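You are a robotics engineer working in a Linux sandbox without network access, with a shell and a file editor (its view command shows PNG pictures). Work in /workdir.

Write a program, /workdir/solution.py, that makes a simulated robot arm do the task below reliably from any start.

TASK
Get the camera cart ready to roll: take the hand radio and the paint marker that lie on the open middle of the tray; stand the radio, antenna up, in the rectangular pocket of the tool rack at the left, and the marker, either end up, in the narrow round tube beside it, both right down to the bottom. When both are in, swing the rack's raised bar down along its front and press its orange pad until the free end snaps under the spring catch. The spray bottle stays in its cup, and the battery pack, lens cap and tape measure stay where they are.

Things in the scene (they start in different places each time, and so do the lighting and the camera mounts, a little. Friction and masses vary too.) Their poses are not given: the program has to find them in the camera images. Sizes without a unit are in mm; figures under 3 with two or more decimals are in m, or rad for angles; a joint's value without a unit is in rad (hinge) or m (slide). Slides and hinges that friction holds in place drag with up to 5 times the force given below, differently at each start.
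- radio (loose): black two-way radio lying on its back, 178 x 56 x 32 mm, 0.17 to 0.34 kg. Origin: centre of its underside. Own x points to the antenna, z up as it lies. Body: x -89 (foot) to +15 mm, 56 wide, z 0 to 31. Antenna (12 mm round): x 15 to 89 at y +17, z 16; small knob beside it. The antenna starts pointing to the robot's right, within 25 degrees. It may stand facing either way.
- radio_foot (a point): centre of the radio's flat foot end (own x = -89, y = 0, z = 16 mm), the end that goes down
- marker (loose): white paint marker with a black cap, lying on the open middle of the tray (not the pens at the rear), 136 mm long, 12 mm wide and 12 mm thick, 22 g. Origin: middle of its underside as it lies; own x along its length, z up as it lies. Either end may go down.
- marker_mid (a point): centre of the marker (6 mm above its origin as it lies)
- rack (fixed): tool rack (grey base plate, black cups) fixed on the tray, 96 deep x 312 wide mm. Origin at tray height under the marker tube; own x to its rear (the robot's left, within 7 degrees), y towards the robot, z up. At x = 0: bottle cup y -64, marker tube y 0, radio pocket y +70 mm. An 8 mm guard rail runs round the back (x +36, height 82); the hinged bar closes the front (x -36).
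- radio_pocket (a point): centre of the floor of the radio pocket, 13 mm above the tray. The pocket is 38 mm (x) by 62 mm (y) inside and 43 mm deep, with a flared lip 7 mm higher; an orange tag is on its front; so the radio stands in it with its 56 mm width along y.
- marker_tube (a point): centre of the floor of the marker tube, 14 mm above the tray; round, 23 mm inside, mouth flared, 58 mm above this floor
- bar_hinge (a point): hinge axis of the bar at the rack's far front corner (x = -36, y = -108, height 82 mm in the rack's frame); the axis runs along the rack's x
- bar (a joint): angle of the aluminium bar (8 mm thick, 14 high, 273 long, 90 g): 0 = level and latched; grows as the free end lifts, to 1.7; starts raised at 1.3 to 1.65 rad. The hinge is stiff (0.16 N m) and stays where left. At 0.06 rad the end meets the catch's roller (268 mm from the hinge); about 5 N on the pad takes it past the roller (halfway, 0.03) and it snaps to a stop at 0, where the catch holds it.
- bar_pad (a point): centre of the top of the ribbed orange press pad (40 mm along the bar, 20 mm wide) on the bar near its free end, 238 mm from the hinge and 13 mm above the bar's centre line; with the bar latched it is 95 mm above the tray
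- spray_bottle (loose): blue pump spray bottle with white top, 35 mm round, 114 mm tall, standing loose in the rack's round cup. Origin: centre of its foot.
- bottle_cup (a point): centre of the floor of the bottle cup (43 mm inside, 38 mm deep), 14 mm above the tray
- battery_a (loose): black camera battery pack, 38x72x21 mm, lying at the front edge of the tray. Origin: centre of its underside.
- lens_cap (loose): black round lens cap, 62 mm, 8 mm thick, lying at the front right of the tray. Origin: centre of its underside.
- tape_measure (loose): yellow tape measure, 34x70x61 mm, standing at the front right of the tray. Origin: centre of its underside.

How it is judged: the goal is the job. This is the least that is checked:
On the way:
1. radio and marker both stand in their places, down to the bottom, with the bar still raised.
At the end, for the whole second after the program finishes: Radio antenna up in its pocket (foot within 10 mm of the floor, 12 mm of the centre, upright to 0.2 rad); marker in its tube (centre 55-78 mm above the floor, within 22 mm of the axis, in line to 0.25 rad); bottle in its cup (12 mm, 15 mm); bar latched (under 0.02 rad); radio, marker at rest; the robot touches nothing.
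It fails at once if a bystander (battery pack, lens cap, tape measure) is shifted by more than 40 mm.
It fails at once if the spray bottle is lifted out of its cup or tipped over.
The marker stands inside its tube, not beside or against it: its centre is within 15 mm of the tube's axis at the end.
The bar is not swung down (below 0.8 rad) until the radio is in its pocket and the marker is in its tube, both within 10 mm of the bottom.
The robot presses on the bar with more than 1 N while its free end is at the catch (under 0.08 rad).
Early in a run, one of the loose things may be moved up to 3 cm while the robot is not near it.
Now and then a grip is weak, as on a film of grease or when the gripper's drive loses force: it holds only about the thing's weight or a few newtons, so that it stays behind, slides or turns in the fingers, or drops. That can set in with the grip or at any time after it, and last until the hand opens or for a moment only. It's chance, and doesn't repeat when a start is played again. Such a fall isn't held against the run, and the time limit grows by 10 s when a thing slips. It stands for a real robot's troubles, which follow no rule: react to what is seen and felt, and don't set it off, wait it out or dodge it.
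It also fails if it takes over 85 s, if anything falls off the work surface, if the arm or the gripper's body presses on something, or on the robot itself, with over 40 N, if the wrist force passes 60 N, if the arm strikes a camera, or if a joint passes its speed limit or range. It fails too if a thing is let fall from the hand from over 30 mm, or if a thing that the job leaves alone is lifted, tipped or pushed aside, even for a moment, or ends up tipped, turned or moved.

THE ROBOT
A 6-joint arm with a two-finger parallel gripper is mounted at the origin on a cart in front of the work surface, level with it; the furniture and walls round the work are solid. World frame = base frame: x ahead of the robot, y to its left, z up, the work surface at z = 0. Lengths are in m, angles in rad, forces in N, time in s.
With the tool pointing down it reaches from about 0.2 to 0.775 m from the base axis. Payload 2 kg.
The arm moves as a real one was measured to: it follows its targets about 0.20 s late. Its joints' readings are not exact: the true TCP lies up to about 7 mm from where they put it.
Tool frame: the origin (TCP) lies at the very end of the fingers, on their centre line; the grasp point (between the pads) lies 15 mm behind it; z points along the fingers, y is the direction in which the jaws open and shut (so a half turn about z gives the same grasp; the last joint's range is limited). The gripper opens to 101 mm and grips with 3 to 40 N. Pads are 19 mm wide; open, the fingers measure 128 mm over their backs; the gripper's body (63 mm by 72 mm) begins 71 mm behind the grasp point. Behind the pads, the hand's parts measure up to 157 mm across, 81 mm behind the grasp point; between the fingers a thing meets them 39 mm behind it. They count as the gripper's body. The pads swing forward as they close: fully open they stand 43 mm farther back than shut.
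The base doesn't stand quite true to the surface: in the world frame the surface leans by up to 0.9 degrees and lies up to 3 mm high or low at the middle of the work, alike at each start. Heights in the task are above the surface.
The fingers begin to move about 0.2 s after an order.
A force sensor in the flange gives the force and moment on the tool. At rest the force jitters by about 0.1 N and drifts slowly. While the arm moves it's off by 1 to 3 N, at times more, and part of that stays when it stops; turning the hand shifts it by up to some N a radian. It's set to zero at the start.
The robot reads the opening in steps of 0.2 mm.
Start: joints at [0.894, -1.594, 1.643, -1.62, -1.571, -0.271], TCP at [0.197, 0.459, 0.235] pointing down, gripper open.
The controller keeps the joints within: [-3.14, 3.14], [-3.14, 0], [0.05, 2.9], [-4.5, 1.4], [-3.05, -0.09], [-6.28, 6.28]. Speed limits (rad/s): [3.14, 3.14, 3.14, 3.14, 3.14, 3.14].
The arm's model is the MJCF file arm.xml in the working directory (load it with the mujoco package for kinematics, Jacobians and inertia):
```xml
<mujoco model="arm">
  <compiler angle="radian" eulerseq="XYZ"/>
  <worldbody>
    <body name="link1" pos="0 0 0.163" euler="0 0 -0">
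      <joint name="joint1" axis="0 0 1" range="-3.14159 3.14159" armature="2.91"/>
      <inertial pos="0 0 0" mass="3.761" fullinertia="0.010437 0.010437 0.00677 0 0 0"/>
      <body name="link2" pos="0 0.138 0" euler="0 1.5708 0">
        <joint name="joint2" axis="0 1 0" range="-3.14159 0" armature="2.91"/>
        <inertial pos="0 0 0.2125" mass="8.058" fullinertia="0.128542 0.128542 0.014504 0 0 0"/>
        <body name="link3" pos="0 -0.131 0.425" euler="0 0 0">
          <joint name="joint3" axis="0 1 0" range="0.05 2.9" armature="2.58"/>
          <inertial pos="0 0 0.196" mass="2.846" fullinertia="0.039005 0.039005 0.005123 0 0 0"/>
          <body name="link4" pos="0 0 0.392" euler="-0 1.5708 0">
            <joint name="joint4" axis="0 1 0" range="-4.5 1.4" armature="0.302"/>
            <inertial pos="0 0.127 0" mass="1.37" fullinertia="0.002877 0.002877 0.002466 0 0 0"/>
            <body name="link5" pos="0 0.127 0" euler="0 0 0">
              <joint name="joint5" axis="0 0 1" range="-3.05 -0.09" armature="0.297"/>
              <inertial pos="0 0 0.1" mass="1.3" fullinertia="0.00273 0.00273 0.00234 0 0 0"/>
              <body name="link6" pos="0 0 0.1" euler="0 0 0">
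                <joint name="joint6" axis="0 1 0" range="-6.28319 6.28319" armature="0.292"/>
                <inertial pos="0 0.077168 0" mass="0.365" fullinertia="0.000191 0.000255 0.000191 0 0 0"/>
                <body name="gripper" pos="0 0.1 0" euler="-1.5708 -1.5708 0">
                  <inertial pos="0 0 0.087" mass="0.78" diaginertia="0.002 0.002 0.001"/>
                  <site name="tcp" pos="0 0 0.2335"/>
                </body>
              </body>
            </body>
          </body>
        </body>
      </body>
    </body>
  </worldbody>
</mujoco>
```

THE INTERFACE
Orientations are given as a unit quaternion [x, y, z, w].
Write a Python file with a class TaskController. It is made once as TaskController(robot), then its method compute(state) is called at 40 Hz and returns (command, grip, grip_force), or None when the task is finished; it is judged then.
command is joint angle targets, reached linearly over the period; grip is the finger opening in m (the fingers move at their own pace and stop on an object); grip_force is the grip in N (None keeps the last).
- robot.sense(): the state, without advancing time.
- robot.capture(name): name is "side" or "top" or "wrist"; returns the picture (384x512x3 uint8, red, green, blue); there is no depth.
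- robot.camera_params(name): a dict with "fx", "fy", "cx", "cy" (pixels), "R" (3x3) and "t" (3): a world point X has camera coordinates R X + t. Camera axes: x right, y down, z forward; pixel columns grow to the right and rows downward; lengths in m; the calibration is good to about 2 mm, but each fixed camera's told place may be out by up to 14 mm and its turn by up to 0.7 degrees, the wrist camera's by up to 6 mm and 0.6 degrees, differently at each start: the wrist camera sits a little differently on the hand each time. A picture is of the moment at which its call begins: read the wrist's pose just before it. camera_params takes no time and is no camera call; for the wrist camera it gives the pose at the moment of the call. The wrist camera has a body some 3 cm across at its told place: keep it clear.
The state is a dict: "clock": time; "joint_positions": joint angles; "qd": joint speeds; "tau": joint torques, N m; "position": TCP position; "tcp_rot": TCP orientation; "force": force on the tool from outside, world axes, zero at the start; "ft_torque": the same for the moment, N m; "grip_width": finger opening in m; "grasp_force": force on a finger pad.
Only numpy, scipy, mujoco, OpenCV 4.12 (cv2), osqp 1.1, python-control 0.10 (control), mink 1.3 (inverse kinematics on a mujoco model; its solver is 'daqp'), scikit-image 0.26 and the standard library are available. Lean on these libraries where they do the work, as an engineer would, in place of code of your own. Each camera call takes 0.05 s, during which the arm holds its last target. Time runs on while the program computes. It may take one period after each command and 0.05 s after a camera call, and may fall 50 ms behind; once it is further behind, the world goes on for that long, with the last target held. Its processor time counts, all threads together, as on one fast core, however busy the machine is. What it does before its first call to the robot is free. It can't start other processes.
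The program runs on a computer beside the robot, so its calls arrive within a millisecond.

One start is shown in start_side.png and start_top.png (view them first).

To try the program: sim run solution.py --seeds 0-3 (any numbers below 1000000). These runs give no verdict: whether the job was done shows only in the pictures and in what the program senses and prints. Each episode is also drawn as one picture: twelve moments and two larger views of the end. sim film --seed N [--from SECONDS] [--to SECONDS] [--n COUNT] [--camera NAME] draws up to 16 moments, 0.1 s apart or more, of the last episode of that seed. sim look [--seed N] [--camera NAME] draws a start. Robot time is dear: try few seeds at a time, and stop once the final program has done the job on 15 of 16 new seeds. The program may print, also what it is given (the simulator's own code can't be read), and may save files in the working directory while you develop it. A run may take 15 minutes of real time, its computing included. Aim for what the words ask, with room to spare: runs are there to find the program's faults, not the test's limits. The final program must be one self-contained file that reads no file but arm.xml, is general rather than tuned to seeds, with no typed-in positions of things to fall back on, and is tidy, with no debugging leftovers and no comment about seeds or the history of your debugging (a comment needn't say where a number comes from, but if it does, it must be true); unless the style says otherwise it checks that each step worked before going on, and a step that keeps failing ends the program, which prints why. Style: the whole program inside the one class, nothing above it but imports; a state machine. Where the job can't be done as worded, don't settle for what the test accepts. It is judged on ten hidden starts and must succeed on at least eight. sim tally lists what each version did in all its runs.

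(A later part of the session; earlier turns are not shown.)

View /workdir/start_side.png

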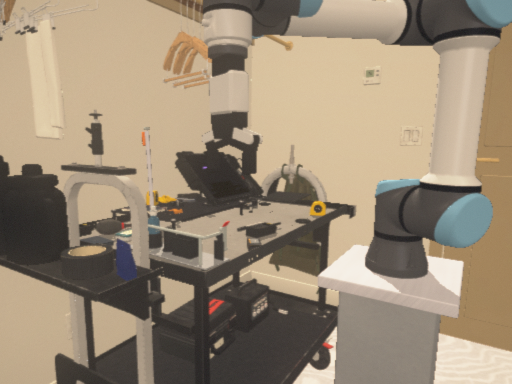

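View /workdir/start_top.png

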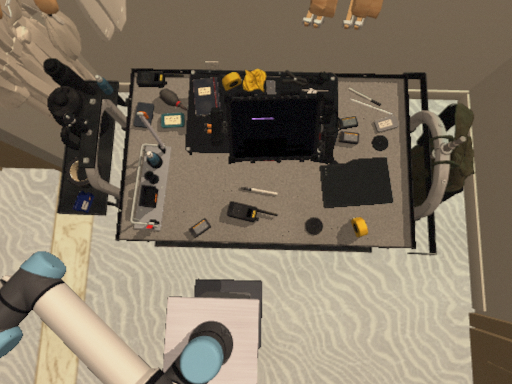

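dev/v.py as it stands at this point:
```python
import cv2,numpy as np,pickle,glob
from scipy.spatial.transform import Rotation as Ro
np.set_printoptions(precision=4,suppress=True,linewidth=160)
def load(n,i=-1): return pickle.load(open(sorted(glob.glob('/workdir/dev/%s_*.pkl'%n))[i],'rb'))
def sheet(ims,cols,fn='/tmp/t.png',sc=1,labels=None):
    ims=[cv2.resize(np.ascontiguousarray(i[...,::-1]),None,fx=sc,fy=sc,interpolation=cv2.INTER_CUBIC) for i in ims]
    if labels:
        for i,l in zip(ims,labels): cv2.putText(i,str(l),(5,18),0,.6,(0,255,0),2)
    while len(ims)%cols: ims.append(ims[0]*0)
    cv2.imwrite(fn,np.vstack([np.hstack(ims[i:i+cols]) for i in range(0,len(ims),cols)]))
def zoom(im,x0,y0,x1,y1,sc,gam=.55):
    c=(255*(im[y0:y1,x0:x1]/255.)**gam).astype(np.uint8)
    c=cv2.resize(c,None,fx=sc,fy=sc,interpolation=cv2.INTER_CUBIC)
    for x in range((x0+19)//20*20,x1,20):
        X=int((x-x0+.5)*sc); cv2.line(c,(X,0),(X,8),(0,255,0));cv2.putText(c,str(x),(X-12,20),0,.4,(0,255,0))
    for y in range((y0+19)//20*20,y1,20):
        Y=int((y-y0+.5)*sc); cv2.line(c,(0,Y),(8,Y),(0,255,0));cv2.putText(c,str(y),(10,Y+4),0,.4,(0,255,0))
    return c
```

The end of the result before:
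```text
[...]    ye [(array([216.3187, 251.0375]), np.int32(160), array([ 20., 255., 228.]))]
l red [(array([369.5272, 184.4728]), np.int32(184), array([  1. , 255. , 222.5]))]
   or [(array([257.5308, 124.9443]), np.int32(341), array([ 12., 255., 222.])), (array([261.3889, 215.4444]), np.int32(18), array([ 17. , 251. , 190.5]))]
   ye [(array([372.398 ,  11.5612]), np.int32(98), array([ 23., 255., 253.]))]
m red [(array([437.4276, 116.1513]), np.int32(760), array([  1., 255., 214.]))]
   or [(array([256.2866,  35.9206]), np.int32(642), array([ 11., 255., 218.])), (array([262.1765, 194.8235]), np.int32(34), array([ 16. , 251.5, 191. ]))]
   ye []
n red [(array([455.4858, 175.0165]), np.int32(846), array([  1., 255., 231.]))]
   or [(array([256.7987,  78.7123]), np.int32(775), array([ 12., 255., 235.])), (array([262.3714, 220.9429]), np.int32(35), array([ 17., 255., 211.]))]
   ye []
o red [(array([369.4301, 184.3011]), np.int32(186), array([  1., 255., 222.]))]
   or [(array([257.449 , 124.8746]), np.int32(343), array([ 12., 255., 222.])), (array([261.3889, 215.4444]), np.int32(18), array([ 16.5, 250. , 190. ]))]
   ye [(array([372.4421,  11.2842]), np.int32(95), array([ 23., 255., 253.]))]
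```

```bash
cd /workdir/dev; cat > fit1.py <<'E'
from v import *
from scipy.optimize import least_squares
log,sh=load('p1')
W={s['tag']:s for s in sh if s['cam']=='wrist'}
obs={'tab':dict(a=(182.27,182.07),b=(145.2,186.3),c=(228.9,190.9),d=(308.4,294.7),e=(301.2,285.7),k=(179.7,72.2),l=(369.5,184.5),m=(437.4,116.15),n=(455.5,175.0)),
'tag':dict(b=(261.2,210.15),c=(333.2,215),f=(293.15,27.3),h=(288.9,15.5),i=(10.15,204.6),j=(108.6,202.8),k=(296.9,121.5),l=(257.5,124.9),m=(256.3,35.9),n=(256.8,78.7)),
'lab':dict(g=(336.3,227.4),h=(359.4,276.7),i=(287.1,165.5),j=(386.5,163.9)),
'lipBL':dict(k=(266.5,65),n=(299.5,156)),'lipBR':dict(k=(337.5,69),n=(202,155)),'lipFL':dict(k=(263,102),n=(316.5,118.5)),'lipFR':dict(k=(337.5,106.5),n=(197.5,113.5)),
'baseL':dict(k=(265.5,129.5),n=(304,60.5)),'baseR':dict(k=(325,133.5),n=(206.5,54)),
'tagTL':dict(k=(282.5,116),n=(280,88)),'tagTR':dict(k=(312,118),n=(233,85.5)),'tagBL':dict(k=(282,125),n=(279,72)),'tagBR':dict(k=(310.5,127),n=(233.5,69)),
'tab1':dict(k=(173.5,57.5),n=(456,192.5)),'tab2':dict(k=(170,75),n=(478.5,178.5)),'tab3':dict(k=(186.5,86),n=(452.5,156.5)),'tab4':dict(k=(190,70.5),n=(433,172)),
'tube':dict(k=(374.5,82.3),n=(148.5,145.5)),
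'capend':dict(h=(267,186),j=(303,229),g=(266.5,143.5),i=(208,231)),'capj':dict(h=(264.5,219.5),j=(335,232),g=(263.5,175.5),i=(239,233.5)),'mend':dict(g=(256,256),i=(317,241.5)),
'ant':dict(j=(450.5,174.5),g=(324,299),i=(355.5,177)),
'mon1':dict(g=(440,126),i=(216,75),h=(463,140),j=(314,76)),'shelf':dict(j=(180.5,48),h=(459,41),f=(464,92),e=(370,19)),
}
names=list(obs)
def cam(s,c):
    cp=s['cp'];dR=Ro.from_rotvec(c[3:6]).as_matrix();return dR@cp['R'],dR@cp['t']+c[:3]
def proj(s,c,X):
    R,t=cam(s,c);cp=s['cp'];Y=X@R.T+t;u=Y[...,:2]/Y[...,2:]
    return u*cp['fx']+[cp['cx'],cp['cy']]
def res(x):
    c=x[:6];P=x[6:].reshape(-1,3);r=[c[:3]/.004*.3,c[3:]/.007*.3]
    for n,p in zip(names,P):
        for k,uv in obs[n].items(): r.append((proj(W[k],c,p)-uv)*(.2 if n in('mon1','shelf') else 1))
    return np.concatenate(r)
if __name__=='__main__':
  o=least_squares(res,np.r_[np.zeros(6),np.tile([.48,.15,0.0],len(names))],loss='soft_l1');c=o.x[:6];print(c)
  P=dict(zip(names,o.x[6:].reshape(-1,3)))
  ey=P['lipBL']+P['lipFL']-P['lipBR']-P['lipFR'];ey[2]=0;ey/=np.linalg.norm(ey);Rr=np.c_[np.cross(ey,[0,0,1]),ey,[0,0,1]]
  O=(P['lipBL']+P['lipFL']+P['lipBR']+P['lipFR'])/4-Rr@[0,.07,.063];print(O,np.arctan2(Rr[1,0],Rr[0,0]))
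  for n,p in P.items(): print(n,p,(Rr.T@(p-O)*1000).round(1),{k:(proj(W[k],c,p)-uv).round(1).tolist() for k,uv in obs[n].items()})
  # fingertips
  for k in ['k','w90','w80','w70','w56','w40','w25','w12']:
    s=W[k];g=s['im'].astype(float).mean(2);w=s['st']['grip_width']
    Rt=Ro.from_quat(s['st']['tcp_rot']).as_matrix();p=s['st']['position']
    u=proj(s,c,p+Rt@[0,w/2+.006,-.055*(1-np.sqrt(1-((w/2+.003)/.055)**2))])
    col=g[190:270,int(u[0])-2:int(u[0])+3].mean(1);d=-np.diff(col);i=d.argmax();v=190.5+(d[i-1:i+2]*np.arange(i-1,i+2)).sum()/d[i-1:i+2].sum()
    f=lambda z,x:proj(s,c,p+Rt@[x,w/2+.006,z[0]])[1]-v
    print(k,w,u,v,[least_squares(f,[0],args=(x,)).x for x in (.0095,.007)])
E
python fit1.py
```

```text
[-0.0009  0.0055  0.0032  0.0003  0.0085 -0.0128]
[0.5626 0.2019 0.0011] 1.42795210638417
tab [0.3819 0.1888 0.1058] [-38.7 177.  104.7] {'a': [0.1, 0.2], 'b': [-0.5, 0.0], 'c': [-0.5, -0.2], 'd': [0.3, 0.6], 'e': [0.4, -0.3], 'k': [-0.1, 0.3], 'l': [-0.0, 0.3], 'm': [-0.3, 0.2], 'n': [-0.6, -0.1]}
tag [0.4918 0.1912 0.0311] [-20.7  68.6  30. ] {'b': [-0.0, 0.0], 'c': [-0.3, -0.4], 'f': [-0.5, 0.1], 'h': [0.1, -0.4], 'i': [0.0, -0.1], 'j': [0.5, 0.6], 'k': [0.2, 0.0], 'l': [-0.3, 0.2], 'm': [-0.2, 0.1], 'n': [-0.2, -0.2]}
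lab [ 0.535  -0.1439  0.0336] [-346.3  -21.9   32.5] {'g': [-0.0, 0.0], 'h': [0.4, -0.0], 'i': [0.0, 0.1], 'j': [-0.1, 0.4]}
lipBL [0.4589 0.2433 0.0605] [ 26.1 108.5  59.4] {'k': [-0.1, 0.1], 'n': [-0.1, 0.0]}
lipBR [0.5327 0.231  0.0656] [24.5 33.8 64.5] {'k': [0.5, -0.1], 'n': [0.3, -0.1]}
lipFL [0.4547 0.191  0.0642] [-26.1 105.2  63.1] {'k': [0.4, -0.4], 'n': [0.2, -0.2]}
lipFR [0.527  0.1823 0.0661] [-24.5  32.5  65. ] {'k': [0.5, -0.1], 'n': [0.3, -0.1]}
baseL [0.458  0.1965 0.0098] [-20.3 102.8   8.7] {'k': [0.1, -0.1], 'n': [0.0, -0.0]}
baseR [0.5263 0.1902 0.0092] [-16.8  34.3   8.1] {'k': [-0.0, 0.0], 'n': [-0.0, 0.0]}
tagTL [0.476  0.196  0.0351] [-18.3  84.9  34. ] {'k': [0.2, -0.1], 'n': [0.1, -0.1]}
tagTR [0.5074 0.1919 0.0361] [-17.8  53.2  35. ] {'k': [0.1, -0.1], 'n': [0.1, -0.1]}
tagBL [0.4763 0.1925 0.0241] [-21.6  84.1  23. ] {'k': [0.4, -0.4], 'n': [0.2, -0.2]}
tagBR [0.5069 0.1874 0.0262] [-22.3  53.1  25.1] {'k': [0.1, -0.1], 'n': [0.1, -0.1]}
tab1 [0.377  0.1992 0.1121] [-29.2 183.4 111. ] {'k': [-0.2, 0.3], 'n': [-0.1, 0.2]}
tab2 [0.3764 0.18   0.1123] [-48.2 181.2 111.2] {'k': [0.3, -0.4], 'n': [0.2, -0.2]}
tab3 [0.3871 0.1792 0.0996] [-47.5 170.5  98.5] {'k': [-0.1, 0.2], 'n': [-0.1, 0.1]}
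tab4 [0.3888 0.1964 0.1001] [-30.3 171.2  98.9] {'k': [-0.3, 0.3], 'n': [-0.2, 0.2]}
tube [0.5631 0.2049 0.0736] [ 3.  -0.  72.5] {'k': [-0.3, -0.0], 'n': [-0.2, 0.0]}
capend [ 0.4586 -0.0447  0.0069] [-258.9   67.8    5.8] {'h': [0.5, 0.2], 'j': [0.2, 0.5], 'g': [-0.5, -0.5], 'i': [0.1, -0.4]}
capj [ 0.4547 -0.0837  0.0108] [-298.1   66.1    9.7] {'h': [0.2, 0.1], 'j': [0.2, 0.2], 'g': [-0.3, -0.2], 'i': [-0.2, -0.2]}
mend [ 0.4439 -0.1879 -0.0271] [-402.8   62.   -28.2] {'g': [-0.5, -0.0], 'i': [0.0, -0.6]}
ant [ 0.5243 -0.2308  0.0159] [-433.8  -23.6   14.8] {'j': [-0.1, 0.7], 'g': [-0.0, 0.6], 'i': [-0.6, -0.6]}
mon1 [ 0.6143 -0.0483  0.0964] [-240.3  -86.8   95.3] {'g': [0.8, 3.2], 'i': [-16.5, 3.9], 'h': [2.8, 0.8], 'j': [-0.1, 1.2]}
shelf [0.6718 0.1017 0.0631] [ -83.7 -122.3   62. ] {'j': [0.1, 0.8], 'h': [1.5, -0.2], 'f': [0.2, 0.1], 'e': [-0.4, 1.1]}
k 0.10089000000000001 [393.8277 254.9642] 242.57213114754097 [array([-0.0459]), array([-0.0417])]
w90 0.09006 [373.3052 241.0461] 228.39573070607554 [array([-0.0314]), array([-0.0267])]
w80 0.07999 [359.7257 234.3753] 221.45584415584415 [array([-0.0232]), array([-0.0183])]
w70 0.06992000000000001 [348.1748 229.8513] 216.58069883527455 [array([-0.017]), array([-0.0118])]
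w56 0.05605 [334.1238 225.5283] 212.37073750991277 [array([-0.0111]), array([-0.0058])]
w40 0.04009 [319.41   222.2789] 208.6058201058201 [array([-0.0055]), array([-0.])]
w25 0.02508 [306.5844 220.3865] 206.6203288490284 [array([-0.0023]), array([0.0033])]
w12 0.011970000000000001 [295.8528 219.3942] 205.51106500691563 [array([-0.0005]), array([0.0051])]
```

```bash
cd /workdir; for s in $(seq 6 21); do sim look --seed $s --camera top >/dev/null; done; cd dev; python -c "
from v import *
ims=[cv2.imread(f'../pics/look_{i}.png')[110:260,110:390,::-1] for i in range(6,22)]
sheet(ims,4,sc=1.6,labels=range(6,22))
log,sh=load('p1')
W={s['tag']:s for s in sh if s['cam']=='wrist'}
sheet([zoom(W['i']['im'],100,0,500,110,3,.4),zoom(W['j']['im'],112,0,512,110,3,.4),np.hstack([zoom(W[k]['im'],379,40,512,310,3,.4) for k in 'fgh']+[np.zeros((810,3,3),np.uint8)])],1,'/tmp/s.png')
"
```

View /tmp/t.png

View /tmp/s.png

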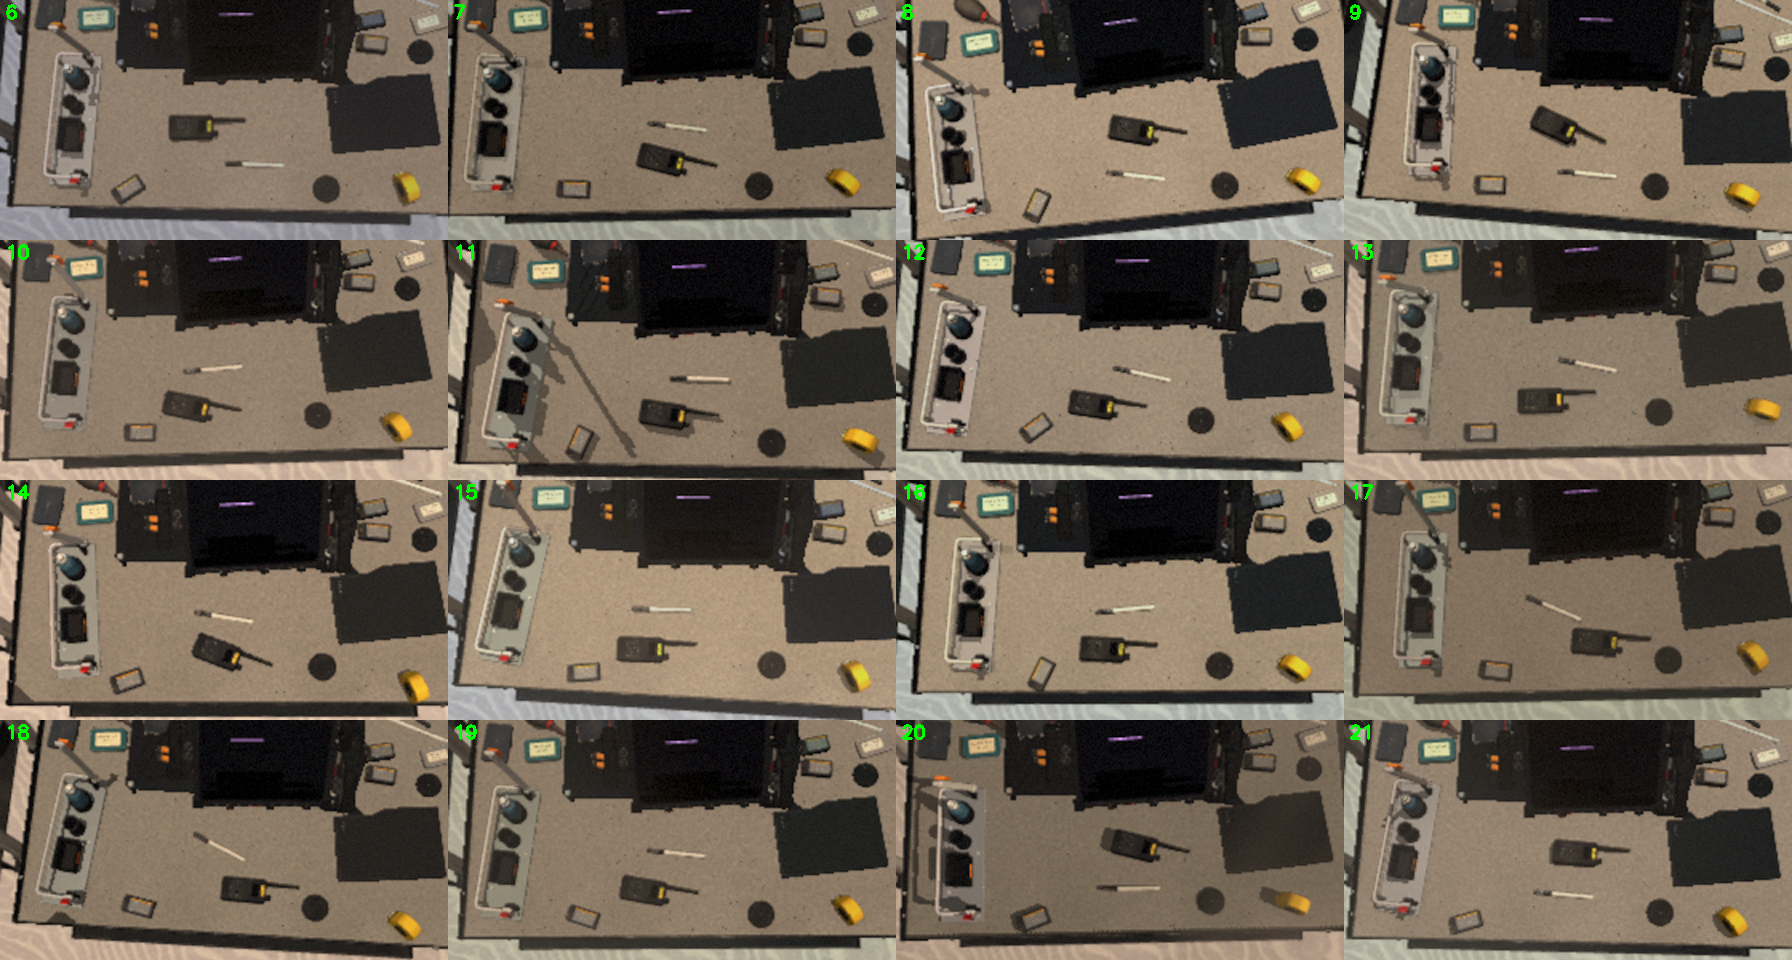

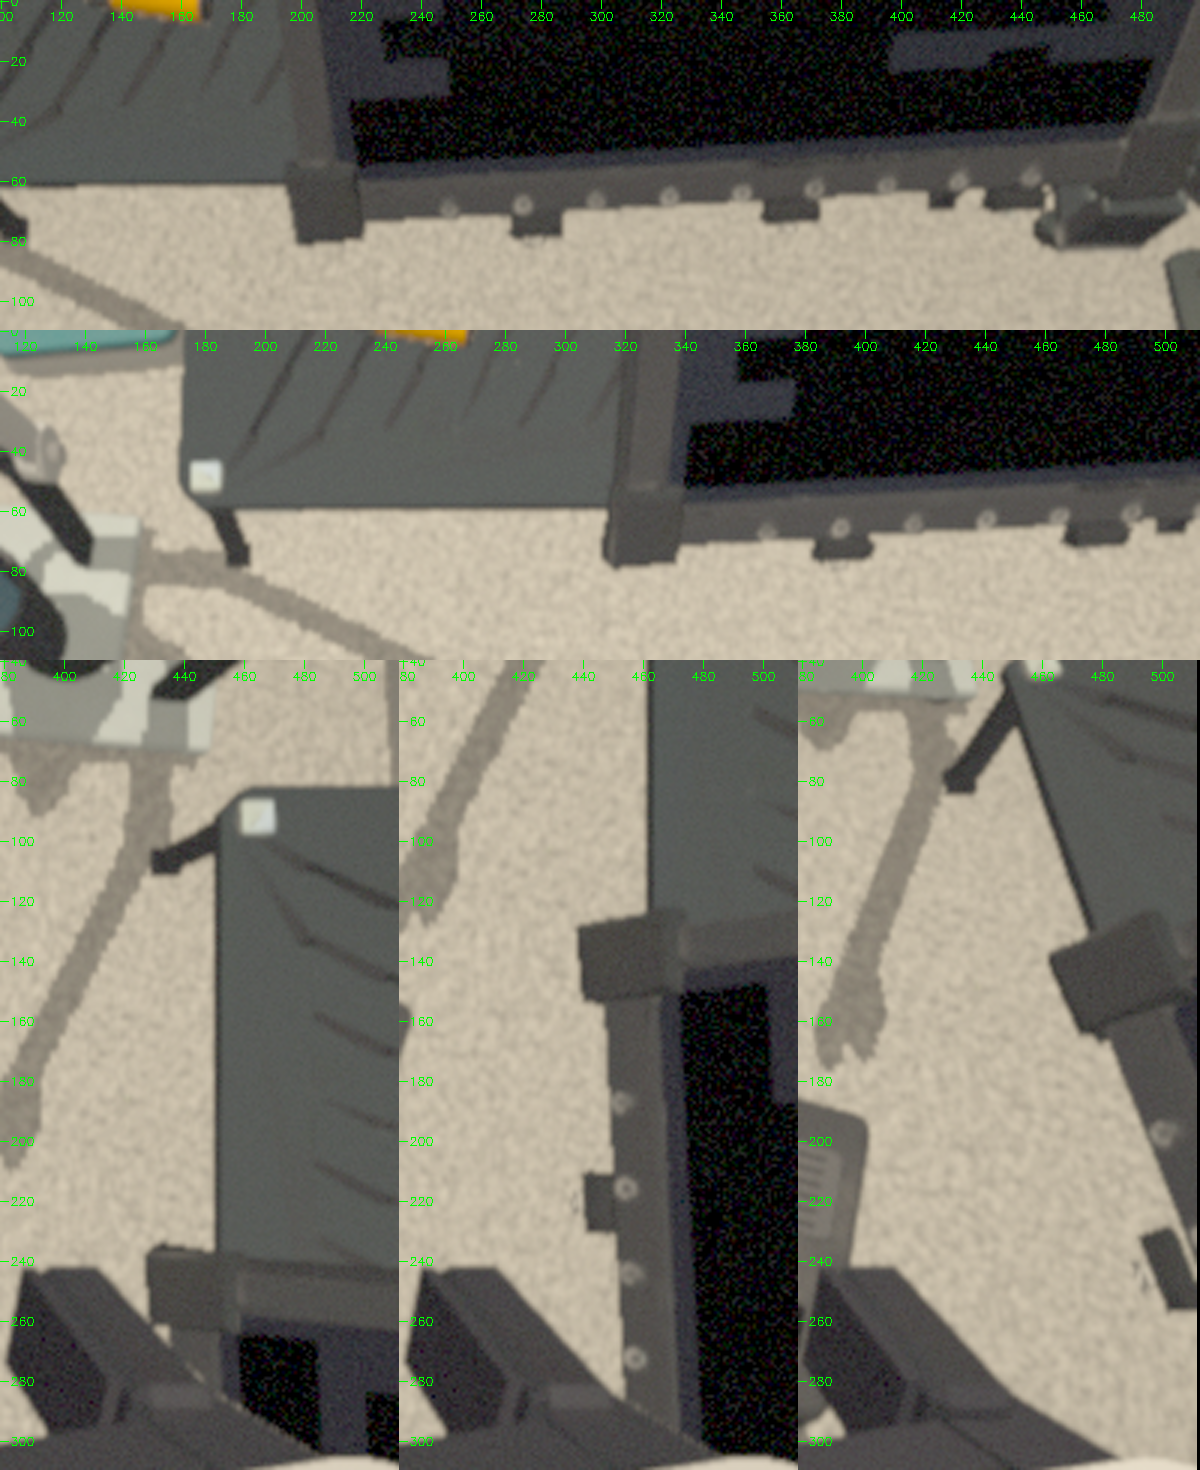

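```bash
cd /workdir/dev; cat > geo.py <<'E'
from v import *
import itertools
from scipy.optimize import least_squares
log,sh=load('p1')
W={s['tag']:s for s in sh if s['cam']=='wrist'}
def T(p=(0,0,0),r=(0,0,0)):
    M=np.eye(4);M[:3,:3]=cv2.Rodrigues(np.array(r,float))[0];M[:3,3]=p;return M
def box(x,y,z): return np.array(list(itertools.product(x,y,z)))/1000
def ring(r,z,y=0):
    a=np.linspace(0,2*np.pi,24,endpoint=False);return np.c_[r*np.cos(a),y+r*np.sin(a),0*a+z]/1000
def rod(xs,rs,y,z):
    a=np.linspace(0,2*np.pi,24,endpoint=False);return np.vstack([np.c_[0*a+x,y+r*np.cos(a),z+r*np.sin(a)] for x,r in zip(xs,rs)])/1000
def rbox(x,y,z,r):
    d=np.array([v for v in itertools.product((-1,0,1),repeat=3) if any(v)],float);d/=np.linalg.norm(d,axis=1)[:,None]
    return (box((x[0]+r,x[1]-r),(y[0]+r,y[1]-r),(z[0]+r,z[1]-r))[:,None]+d*r/1000).reshape(-1,3)
G=dict(px=22,py=34,pz=10,lx=25.5,ly=37,lz=63,tr=14.5,tf=17.5,tb=18,tz=72,cr=24.5,gx=-22.5,gy=15,g0=23,g1=37,ax=9,ay0=171,ay1=182,az0=99,az1=111,axc=-37,
  r0=-89,r1=15,rw=28,rh=31,rr=5,l0=2,l1=12,lw=13,ly0=0,lh=31.5,a0=6,a1=3.5,mr=5.5,cr2=6,mj=-28,fo=13.5,fx=9.5)
def rack(g):
    g=type('o',(),g)
    return [(box((-g.px,g.px),(70-g.py,70+g.py),(g.pz,56)),'dark'),(np.vstack([box((-g.px,g.px),(70-g.py,70+g.py),(56,)),box((-g.lx,g.lx),(70-g.ly,70+g.ly),(g.lz,))]),'dark'),
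     (np.vstack([ring(g.tr,g.pz),ring(g.tr,66)]),'dark'),(np.vstack([ring(g.tr,66),ring(g.tf,g.tz)]),'dark'),(np.vstack([ring(g.tb,g.pz),ring(g.tb,14)]),'dark'),
     (np.vstack([ring(g.cr,g.pz,-64),ring(g.cr,52,-64)]),'dark'),(np.vstack([ring(22,40,-64),ring(22,128,-64)]),'hide'),
     (box((g.gx,),(70-g.gy,70+g.gy),(g.g0,g.g1)),'colour'),(np.vstack([box((g.axc-g.ax,g.axc+g.ax),(g.ay0,),(g.az0,)),box((g.axc-g.ax,g.axc+g.ax),(g.ay1,),(g.az1,))]),'colour')]
def radio(g):
    g=type('o',(),g)
    return [(rbox((g.r0,g.r1),(-g.rw,g.rw),(0,g.rh),g.rr),'dark'),(rod((15,89),(g.a0,g.a1),17,16),'dark'),(rod((15,27),(7,7),-14,16),'hide'),(box((g.l0,g.l1),(g.ly0-g.lw,g.ly0+g.lw),(g.lh,)),'colour')]
def marker(g):
    g=type('o',(),g)
    return [(rod((-68,g.mj),(g.cr2,)*2,0,6),'dark'),(rod((g.mj,68),(g.mr,)*2,0,6),'light')]
SB=lambda w:np.interp(w,[0,12,25,40,56,70,80,90,96,101],[0,.4,2,5.2,10.8,16.7,23,31,37.5,44.5])
def hand(g,w,kind):
    s=SB(w);o=[]
    for k in(-1,1):
        o.append((box((-g['fx'],g['fx']),(k*w/2,k*(w/2+g['fo'])),(-s,-s-30)),kind))
        o.append((np.vstack([box((-14,14),(k*(w/2+1),k*(w/2+31)),(-s-26,-s-45)),box((-14,14),(k*3,k*32),(-100,))]),'hide'))
    return o
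def prep(s):
    cp=s['cp'];M=np.eye(4);M[:3,:3]=cp['R'];M[:3,3]=cp['t'];s['V']=M
    H=np.eye(4);H[:3,:3]=Ro.from_quat(s['st']['tcp_rot']).as_matrix();H[:3,3]=s['st']['position'];s['H']=H
    f=s['im'].astype(np.float32);g=f.mean(2);s['ch']=dict(dark=g,light=g,colour=f[...,0]-f[...,2]);s['w']=s['st']['grip_width']*1000
for s in W.values():prep(s)
def proj(s,M,P):
    Y=P@M[:3,:3].T+M[:3,3];c=s['cp'];return Y[:,:2]/Y[:,2:]*c['fx']+[c['cx'],c['cy']]
def match(s,M,shape,rng,mask):
    uv=[proj(s,M,P).astype(np.float32) for P,_ in shape];out=[]
    hull=[cv2.convexHull(u,returnPoints=False)[:,0] for u in uv]
    for i,(P,kind) in enumerate(shape):
        if kind=='hide':continue
        m=mask.copy()
        for j,(_,kj) in enumerate(shape):
            if j!=i and kind!='colour' and kj in(kind,'hide'): cv2.fillConvexPoly(m,np.round(uv[j][hull[j]]).astype(np.int32),1)
        h=hull[i];a=uv[i][h];e=np.roll(a,-1,0)-a;L=np.linalg.norm(e,axis=1)+1e-9;cum=np.r_[0,np.cumsum(L)]
        t=np.arange(1,cum[-1],2.);k=np.searchsorted(cum,t)-1;f=(t-cum[k])/L[k];i0=h[k];i1=np.roll(h,-1)[k]
        X=P[i0]*(1-f[:,None])+P[i1]*f[:,None];u=proj(s,M,X);n=np.c_[e[k,1],-e[k,0]]/L[k,None]
        ok=np.ones(len(u),bool)
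        for d in(1.5,3.5): ok&=cv2.remap(m,*(u+d*n).T[:,None].astype(np.float32),cv2.INTER_NEAREST,borderValue=1)[0]==0
        if not ok.any():continue
        u,n,i0,i1,f=u[ok],n[ok],i0[ok],i1[ok],f[ok]
        d=np.arange(-rng-2,rng+3);pr=cv2.remap(s['ch'][kind],(u[:,:1]+d*n[:,:1]).astype(np.float32),(u[:,1:]+d*n[:,1:]).astype(np.float32),cv2.INTER_LINEAR,borderMode=cv2.BORDER_REPLICATE)
        g=(pr[:,2:]-pr[:,:-2])*(1 if kind=='dark' else -1);l,c,r=g[:,:-2],g[:,1:-1],g[:,2:]
        sc=c/((pr[:,:-4] if kind=='dark' else pr[:,4:] if kind=='light' else 50)+15)*((c>=l)&(c>r))
        b=(sc*np.exp(-.5*(d[2:-2]/rng)**2)).argmax(1);I=np.arange(len(b));ok=sc[I,b]>.15
        off=d[2:-2][b]+.5*(l-r)[I,b]/np.minimum((l-2*c+r)[I,b],-1e-6)
        out.append((i,i0[ok],i1[ok],f[ok,None],n[ok],(u+off[:,None]*n)[ok],u))
    return out
names=list(G);fixed={'lz','tz','r0'}
sig=np.array([.01 if n in fixed else 3 for n in names])
import mujoco
m=mujoco.MjModel.from_xml_path('../arm.xml');dd=mujoco.MjData(m)
def fk(q):
    dd.qpos[:]=q;mujoco.mj_kinematics(m,dd);H=np.eye(4);H[:3,:3]=dd.site_xmat[0].reshape(3,3);H[:3,3]=dd.site_xpos[0];return H
x0=np.r_[-.0009,.0055,.0032,.0003,.0085,-.0128, .563,.204,0.001,0,0,1.465, .5375,-.137,0.001,0,0,-1.85, .452,-.111,0.001,0,0,-1.66,np.zeros(6),[G[n] for n in names]]
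S=np.r_[[.005]*3,[.01]*3,([.02]*3+[.015]*2+[.1])*3,[.003]*6,sig];xp=x0.copy();xp[:6]=0
def scene(x):
    g=dict(zip(names,x[30:]));C=T(x[:3],x[3:6]);o=[];sp=[rack(g),radio(g),marker(g)]
    for shape,y,tags in zip(sp,(x[6:12],x[12:18],x[18:24]),(['b','c','k','l','m','n','d','e','a'],'ghij','ghij')):
        for k in tags:
            s=W[k];o.append((s,C@s['V']@s['H']@np.linalg.inv(fk(s['st']['joint_positions']+x[24:30]))@T(y[:3],[y[3],y[4],0])@T(r=[0,0,y[5]]),shape,1))
    for k in ['w40','w25','w12','w56','g']:
        s=W[k];o.append((s,C@s['V']@s['H'],hand(g,s['w'],'dark'),0))
    return o
def hmask(s,x,on):
    mk=np.zeros((384,512),np.uint8);mk[300:]=1
    if on:
        for P,_ in hand(G,s['w'],'hide'): cv2.fillConvexPoly(mk,cv2.convexHull(np.round(proj(s,T(x[:3],x[3:6])@s['V']@s['H'],P)).astype(np.int32)),1)
    return mk
x=x0.copy()
for rng in(8,5,3,2,2):
    ms=[match(s,M,sp,rng,hmask(s,x,on)) for s,M,sp,on in scene(x)]
    def res(y):
        r=[(y-xp)/S]
        for (s,M,sp,_),mm in zip(scene(y),ms):
            for i,i0,i1,f,n,u,_ in mm:
                P=sp[i][0];e=((proj(s,M,P[i0]*(1-f)+P[i1]*f)-u)*n).sum(1);r.append(np.sign(e)*np.sqrt(np.log1p((e/.5)**2))*.7)
        return np.concatenate(r)
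    o=least_squares(res,x,x_scale=S,max_nfev=12);x=o.x;print(rng,np.median(abs(o.fun)))
print(x[:30].reshape(-1,6));print({n:round(float(v),1) for n,v in zip(names,x[30:])})
ims={}
for (s,M,sp,on),mm in zip(scene(x),ms):
    im=ims.setdefault(s['tag'],zoom(s['im'],0,0,512,384,3))
    for i,i0,i1,f,n,u,al in mm:
        for p in al: cv2.circle(im,tuple(np.round((p+.5)*3).astype(int)),1,(255,0,0),-1)
        for p in u: cv2.circle(im,tuple(np.round((p+.5)*3).astype(int)),1,(0,255,0),-1)
sheet([ims['k'][:600],ims['n'][:700],],1);sheet([ims['g'][300:1000,400:1300],ims['h'][300:1000,400:1300],ims['w40'][450:1150,400:1300],ims['j'][200:900,600:1500]],2,'/tmp/s.png')
E
time python geo.py
```

View /tmp/t.png

View /tmp/s.png

```text
8 0.22804396301629007
5 0.1870282346229315
3 0.1864571080578889
2 0.1853427434590288
2 0.18539171903309135
[[-0.0005  0.0049  0.0029 -0.0003  0.0059 -0.0009]
 [ 0.5622  0.2061  0.0006 -0.     -0.0087  1.4669]
 [ 0.5356 -0.1369 -0.0014  0.0053 -0.0013 -1.9009]
 [ 0.4499 -0.1107 -0.0007  0.0093 -0.0004 -1.6808]
 [ 0.0001  0.0008  0.0024  0.0012  0.0002  0.0106]]
{'px': 21.9, 'py': 33.7, 'pz': 11.4, 'lx': 25.3, 'ly': 37.3, 'lz': 63.0, 'tr': 14.3, 'tf': 17.9, 'tb': 18.9, 'tz': 72.0, 'cr': 24.3, 'gx': -22.3, 'gy': 15.2, 'g0': 24.4, 'g1': 38.0, 'ax': 8.9, 'ay0': 171.4, 'ay1': 183.2, 'az0': 100.5, 'az1': 113.2, 'axc': -35.8, 'r0': -89.0, 'r1': 14.2, 'rw': 27.7, 'rh': 33.3, 'rr': 6.8, 'l0': 1.0, 'l1': 10.0, 'lw': 12.4, 'ly0': 0.0, 'lh': 33.6, 'a0': 6.5, 'a1': 4.9, 'mr': 4.2, 'cr2': 6.1, 'mj': -29.1, 'fo': 12.8, 'fx': 9.3}

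real	0m41.205s
user	0m57.413s
sys	0m0.852s
```

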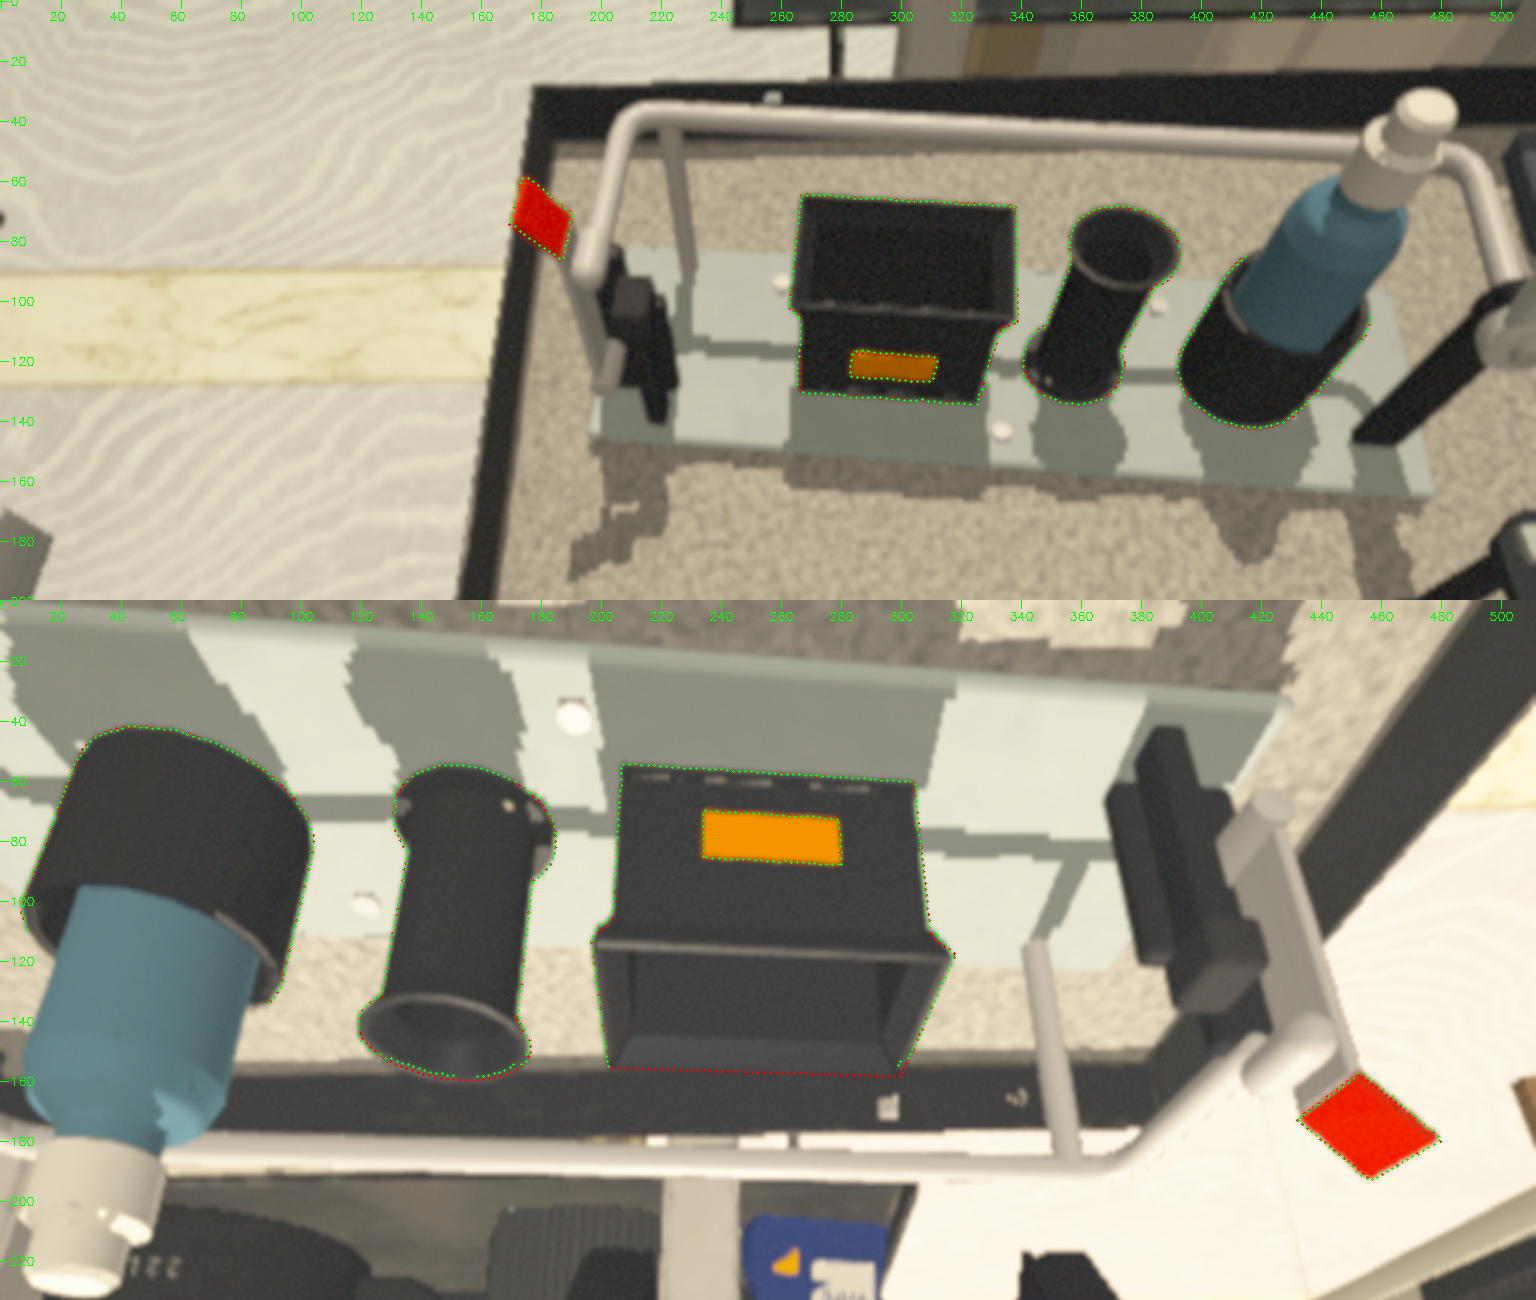

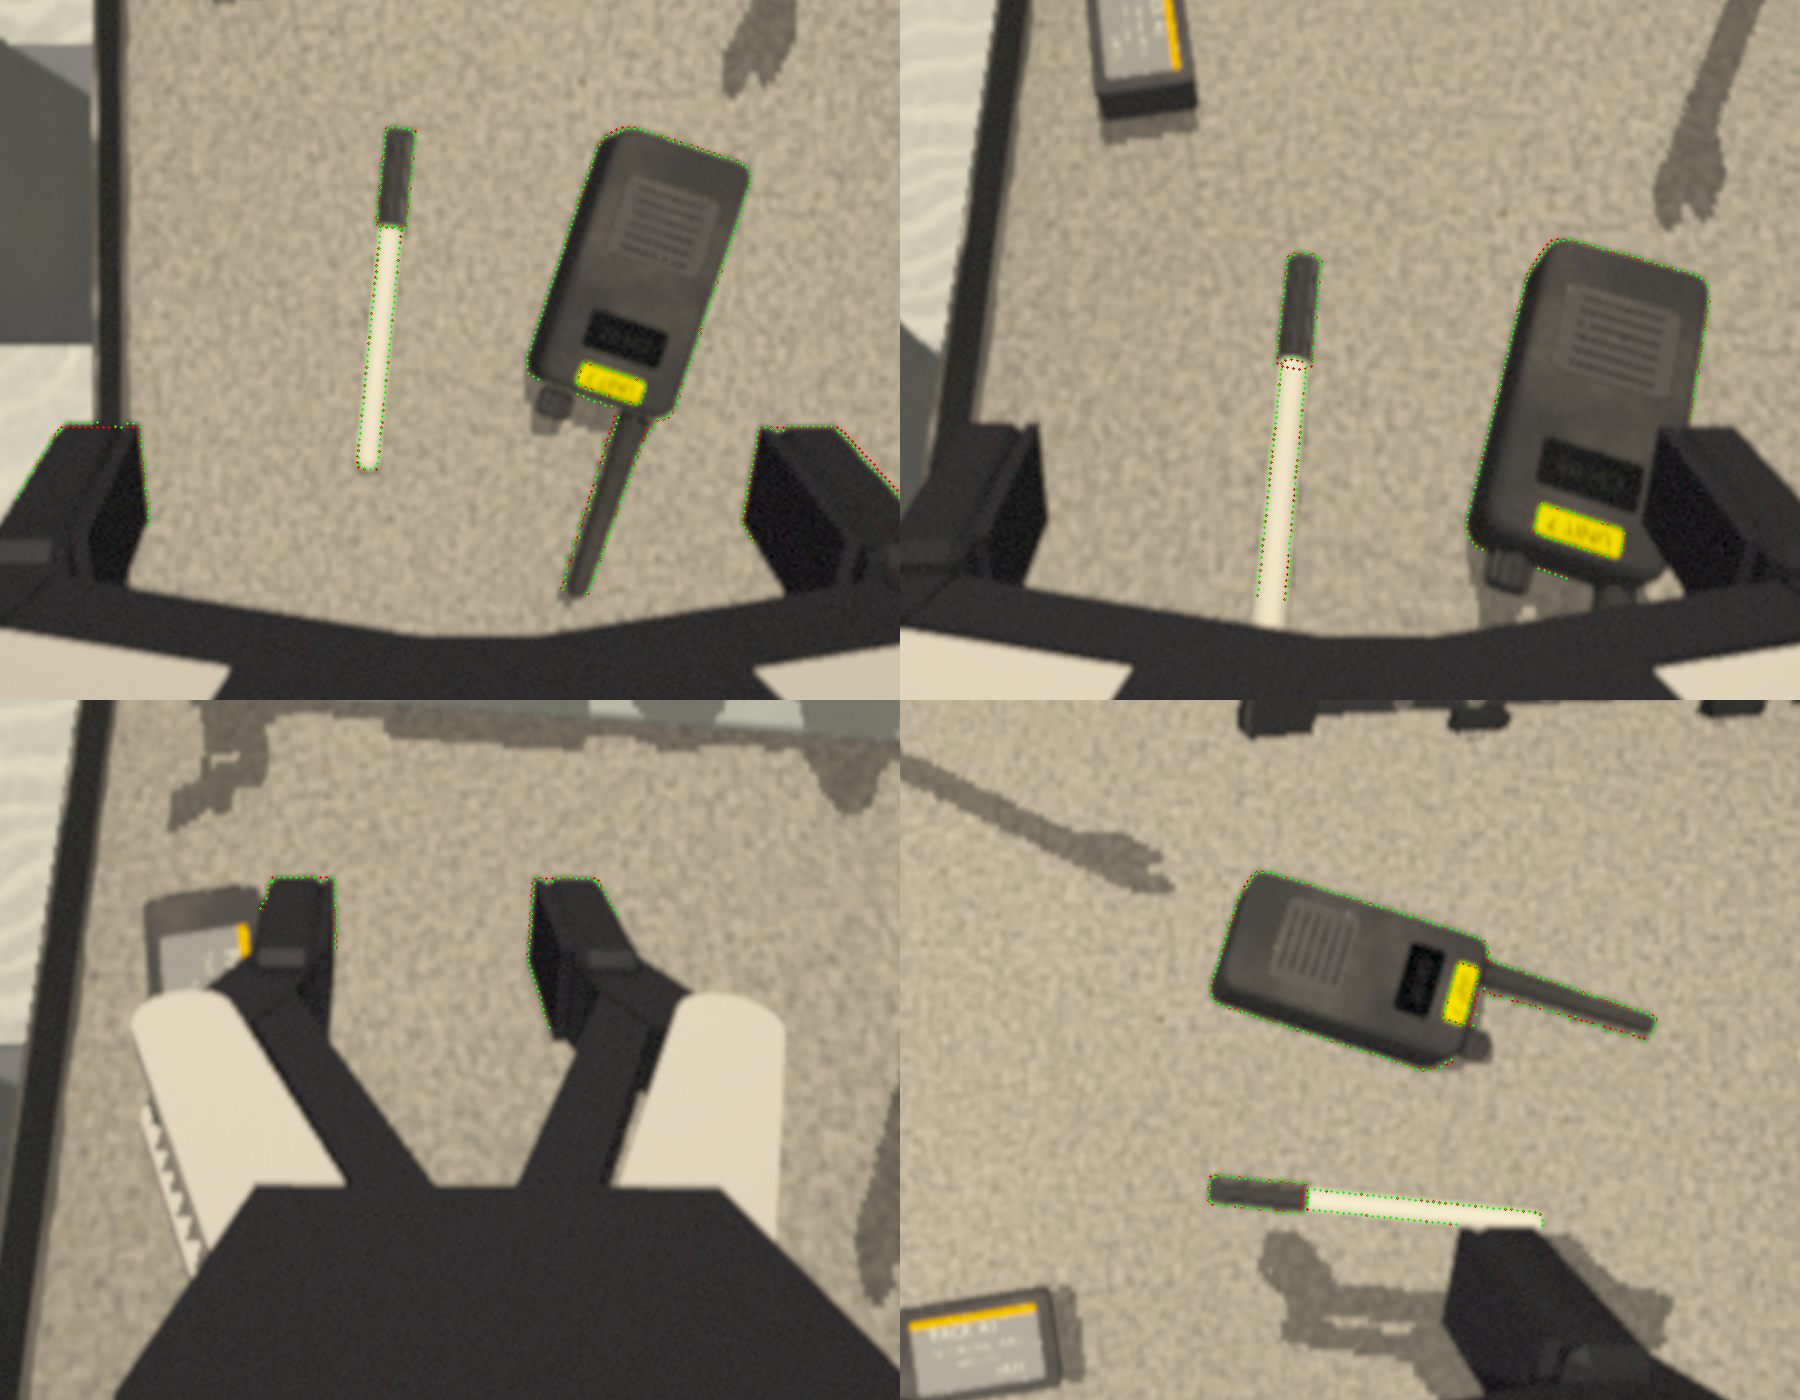

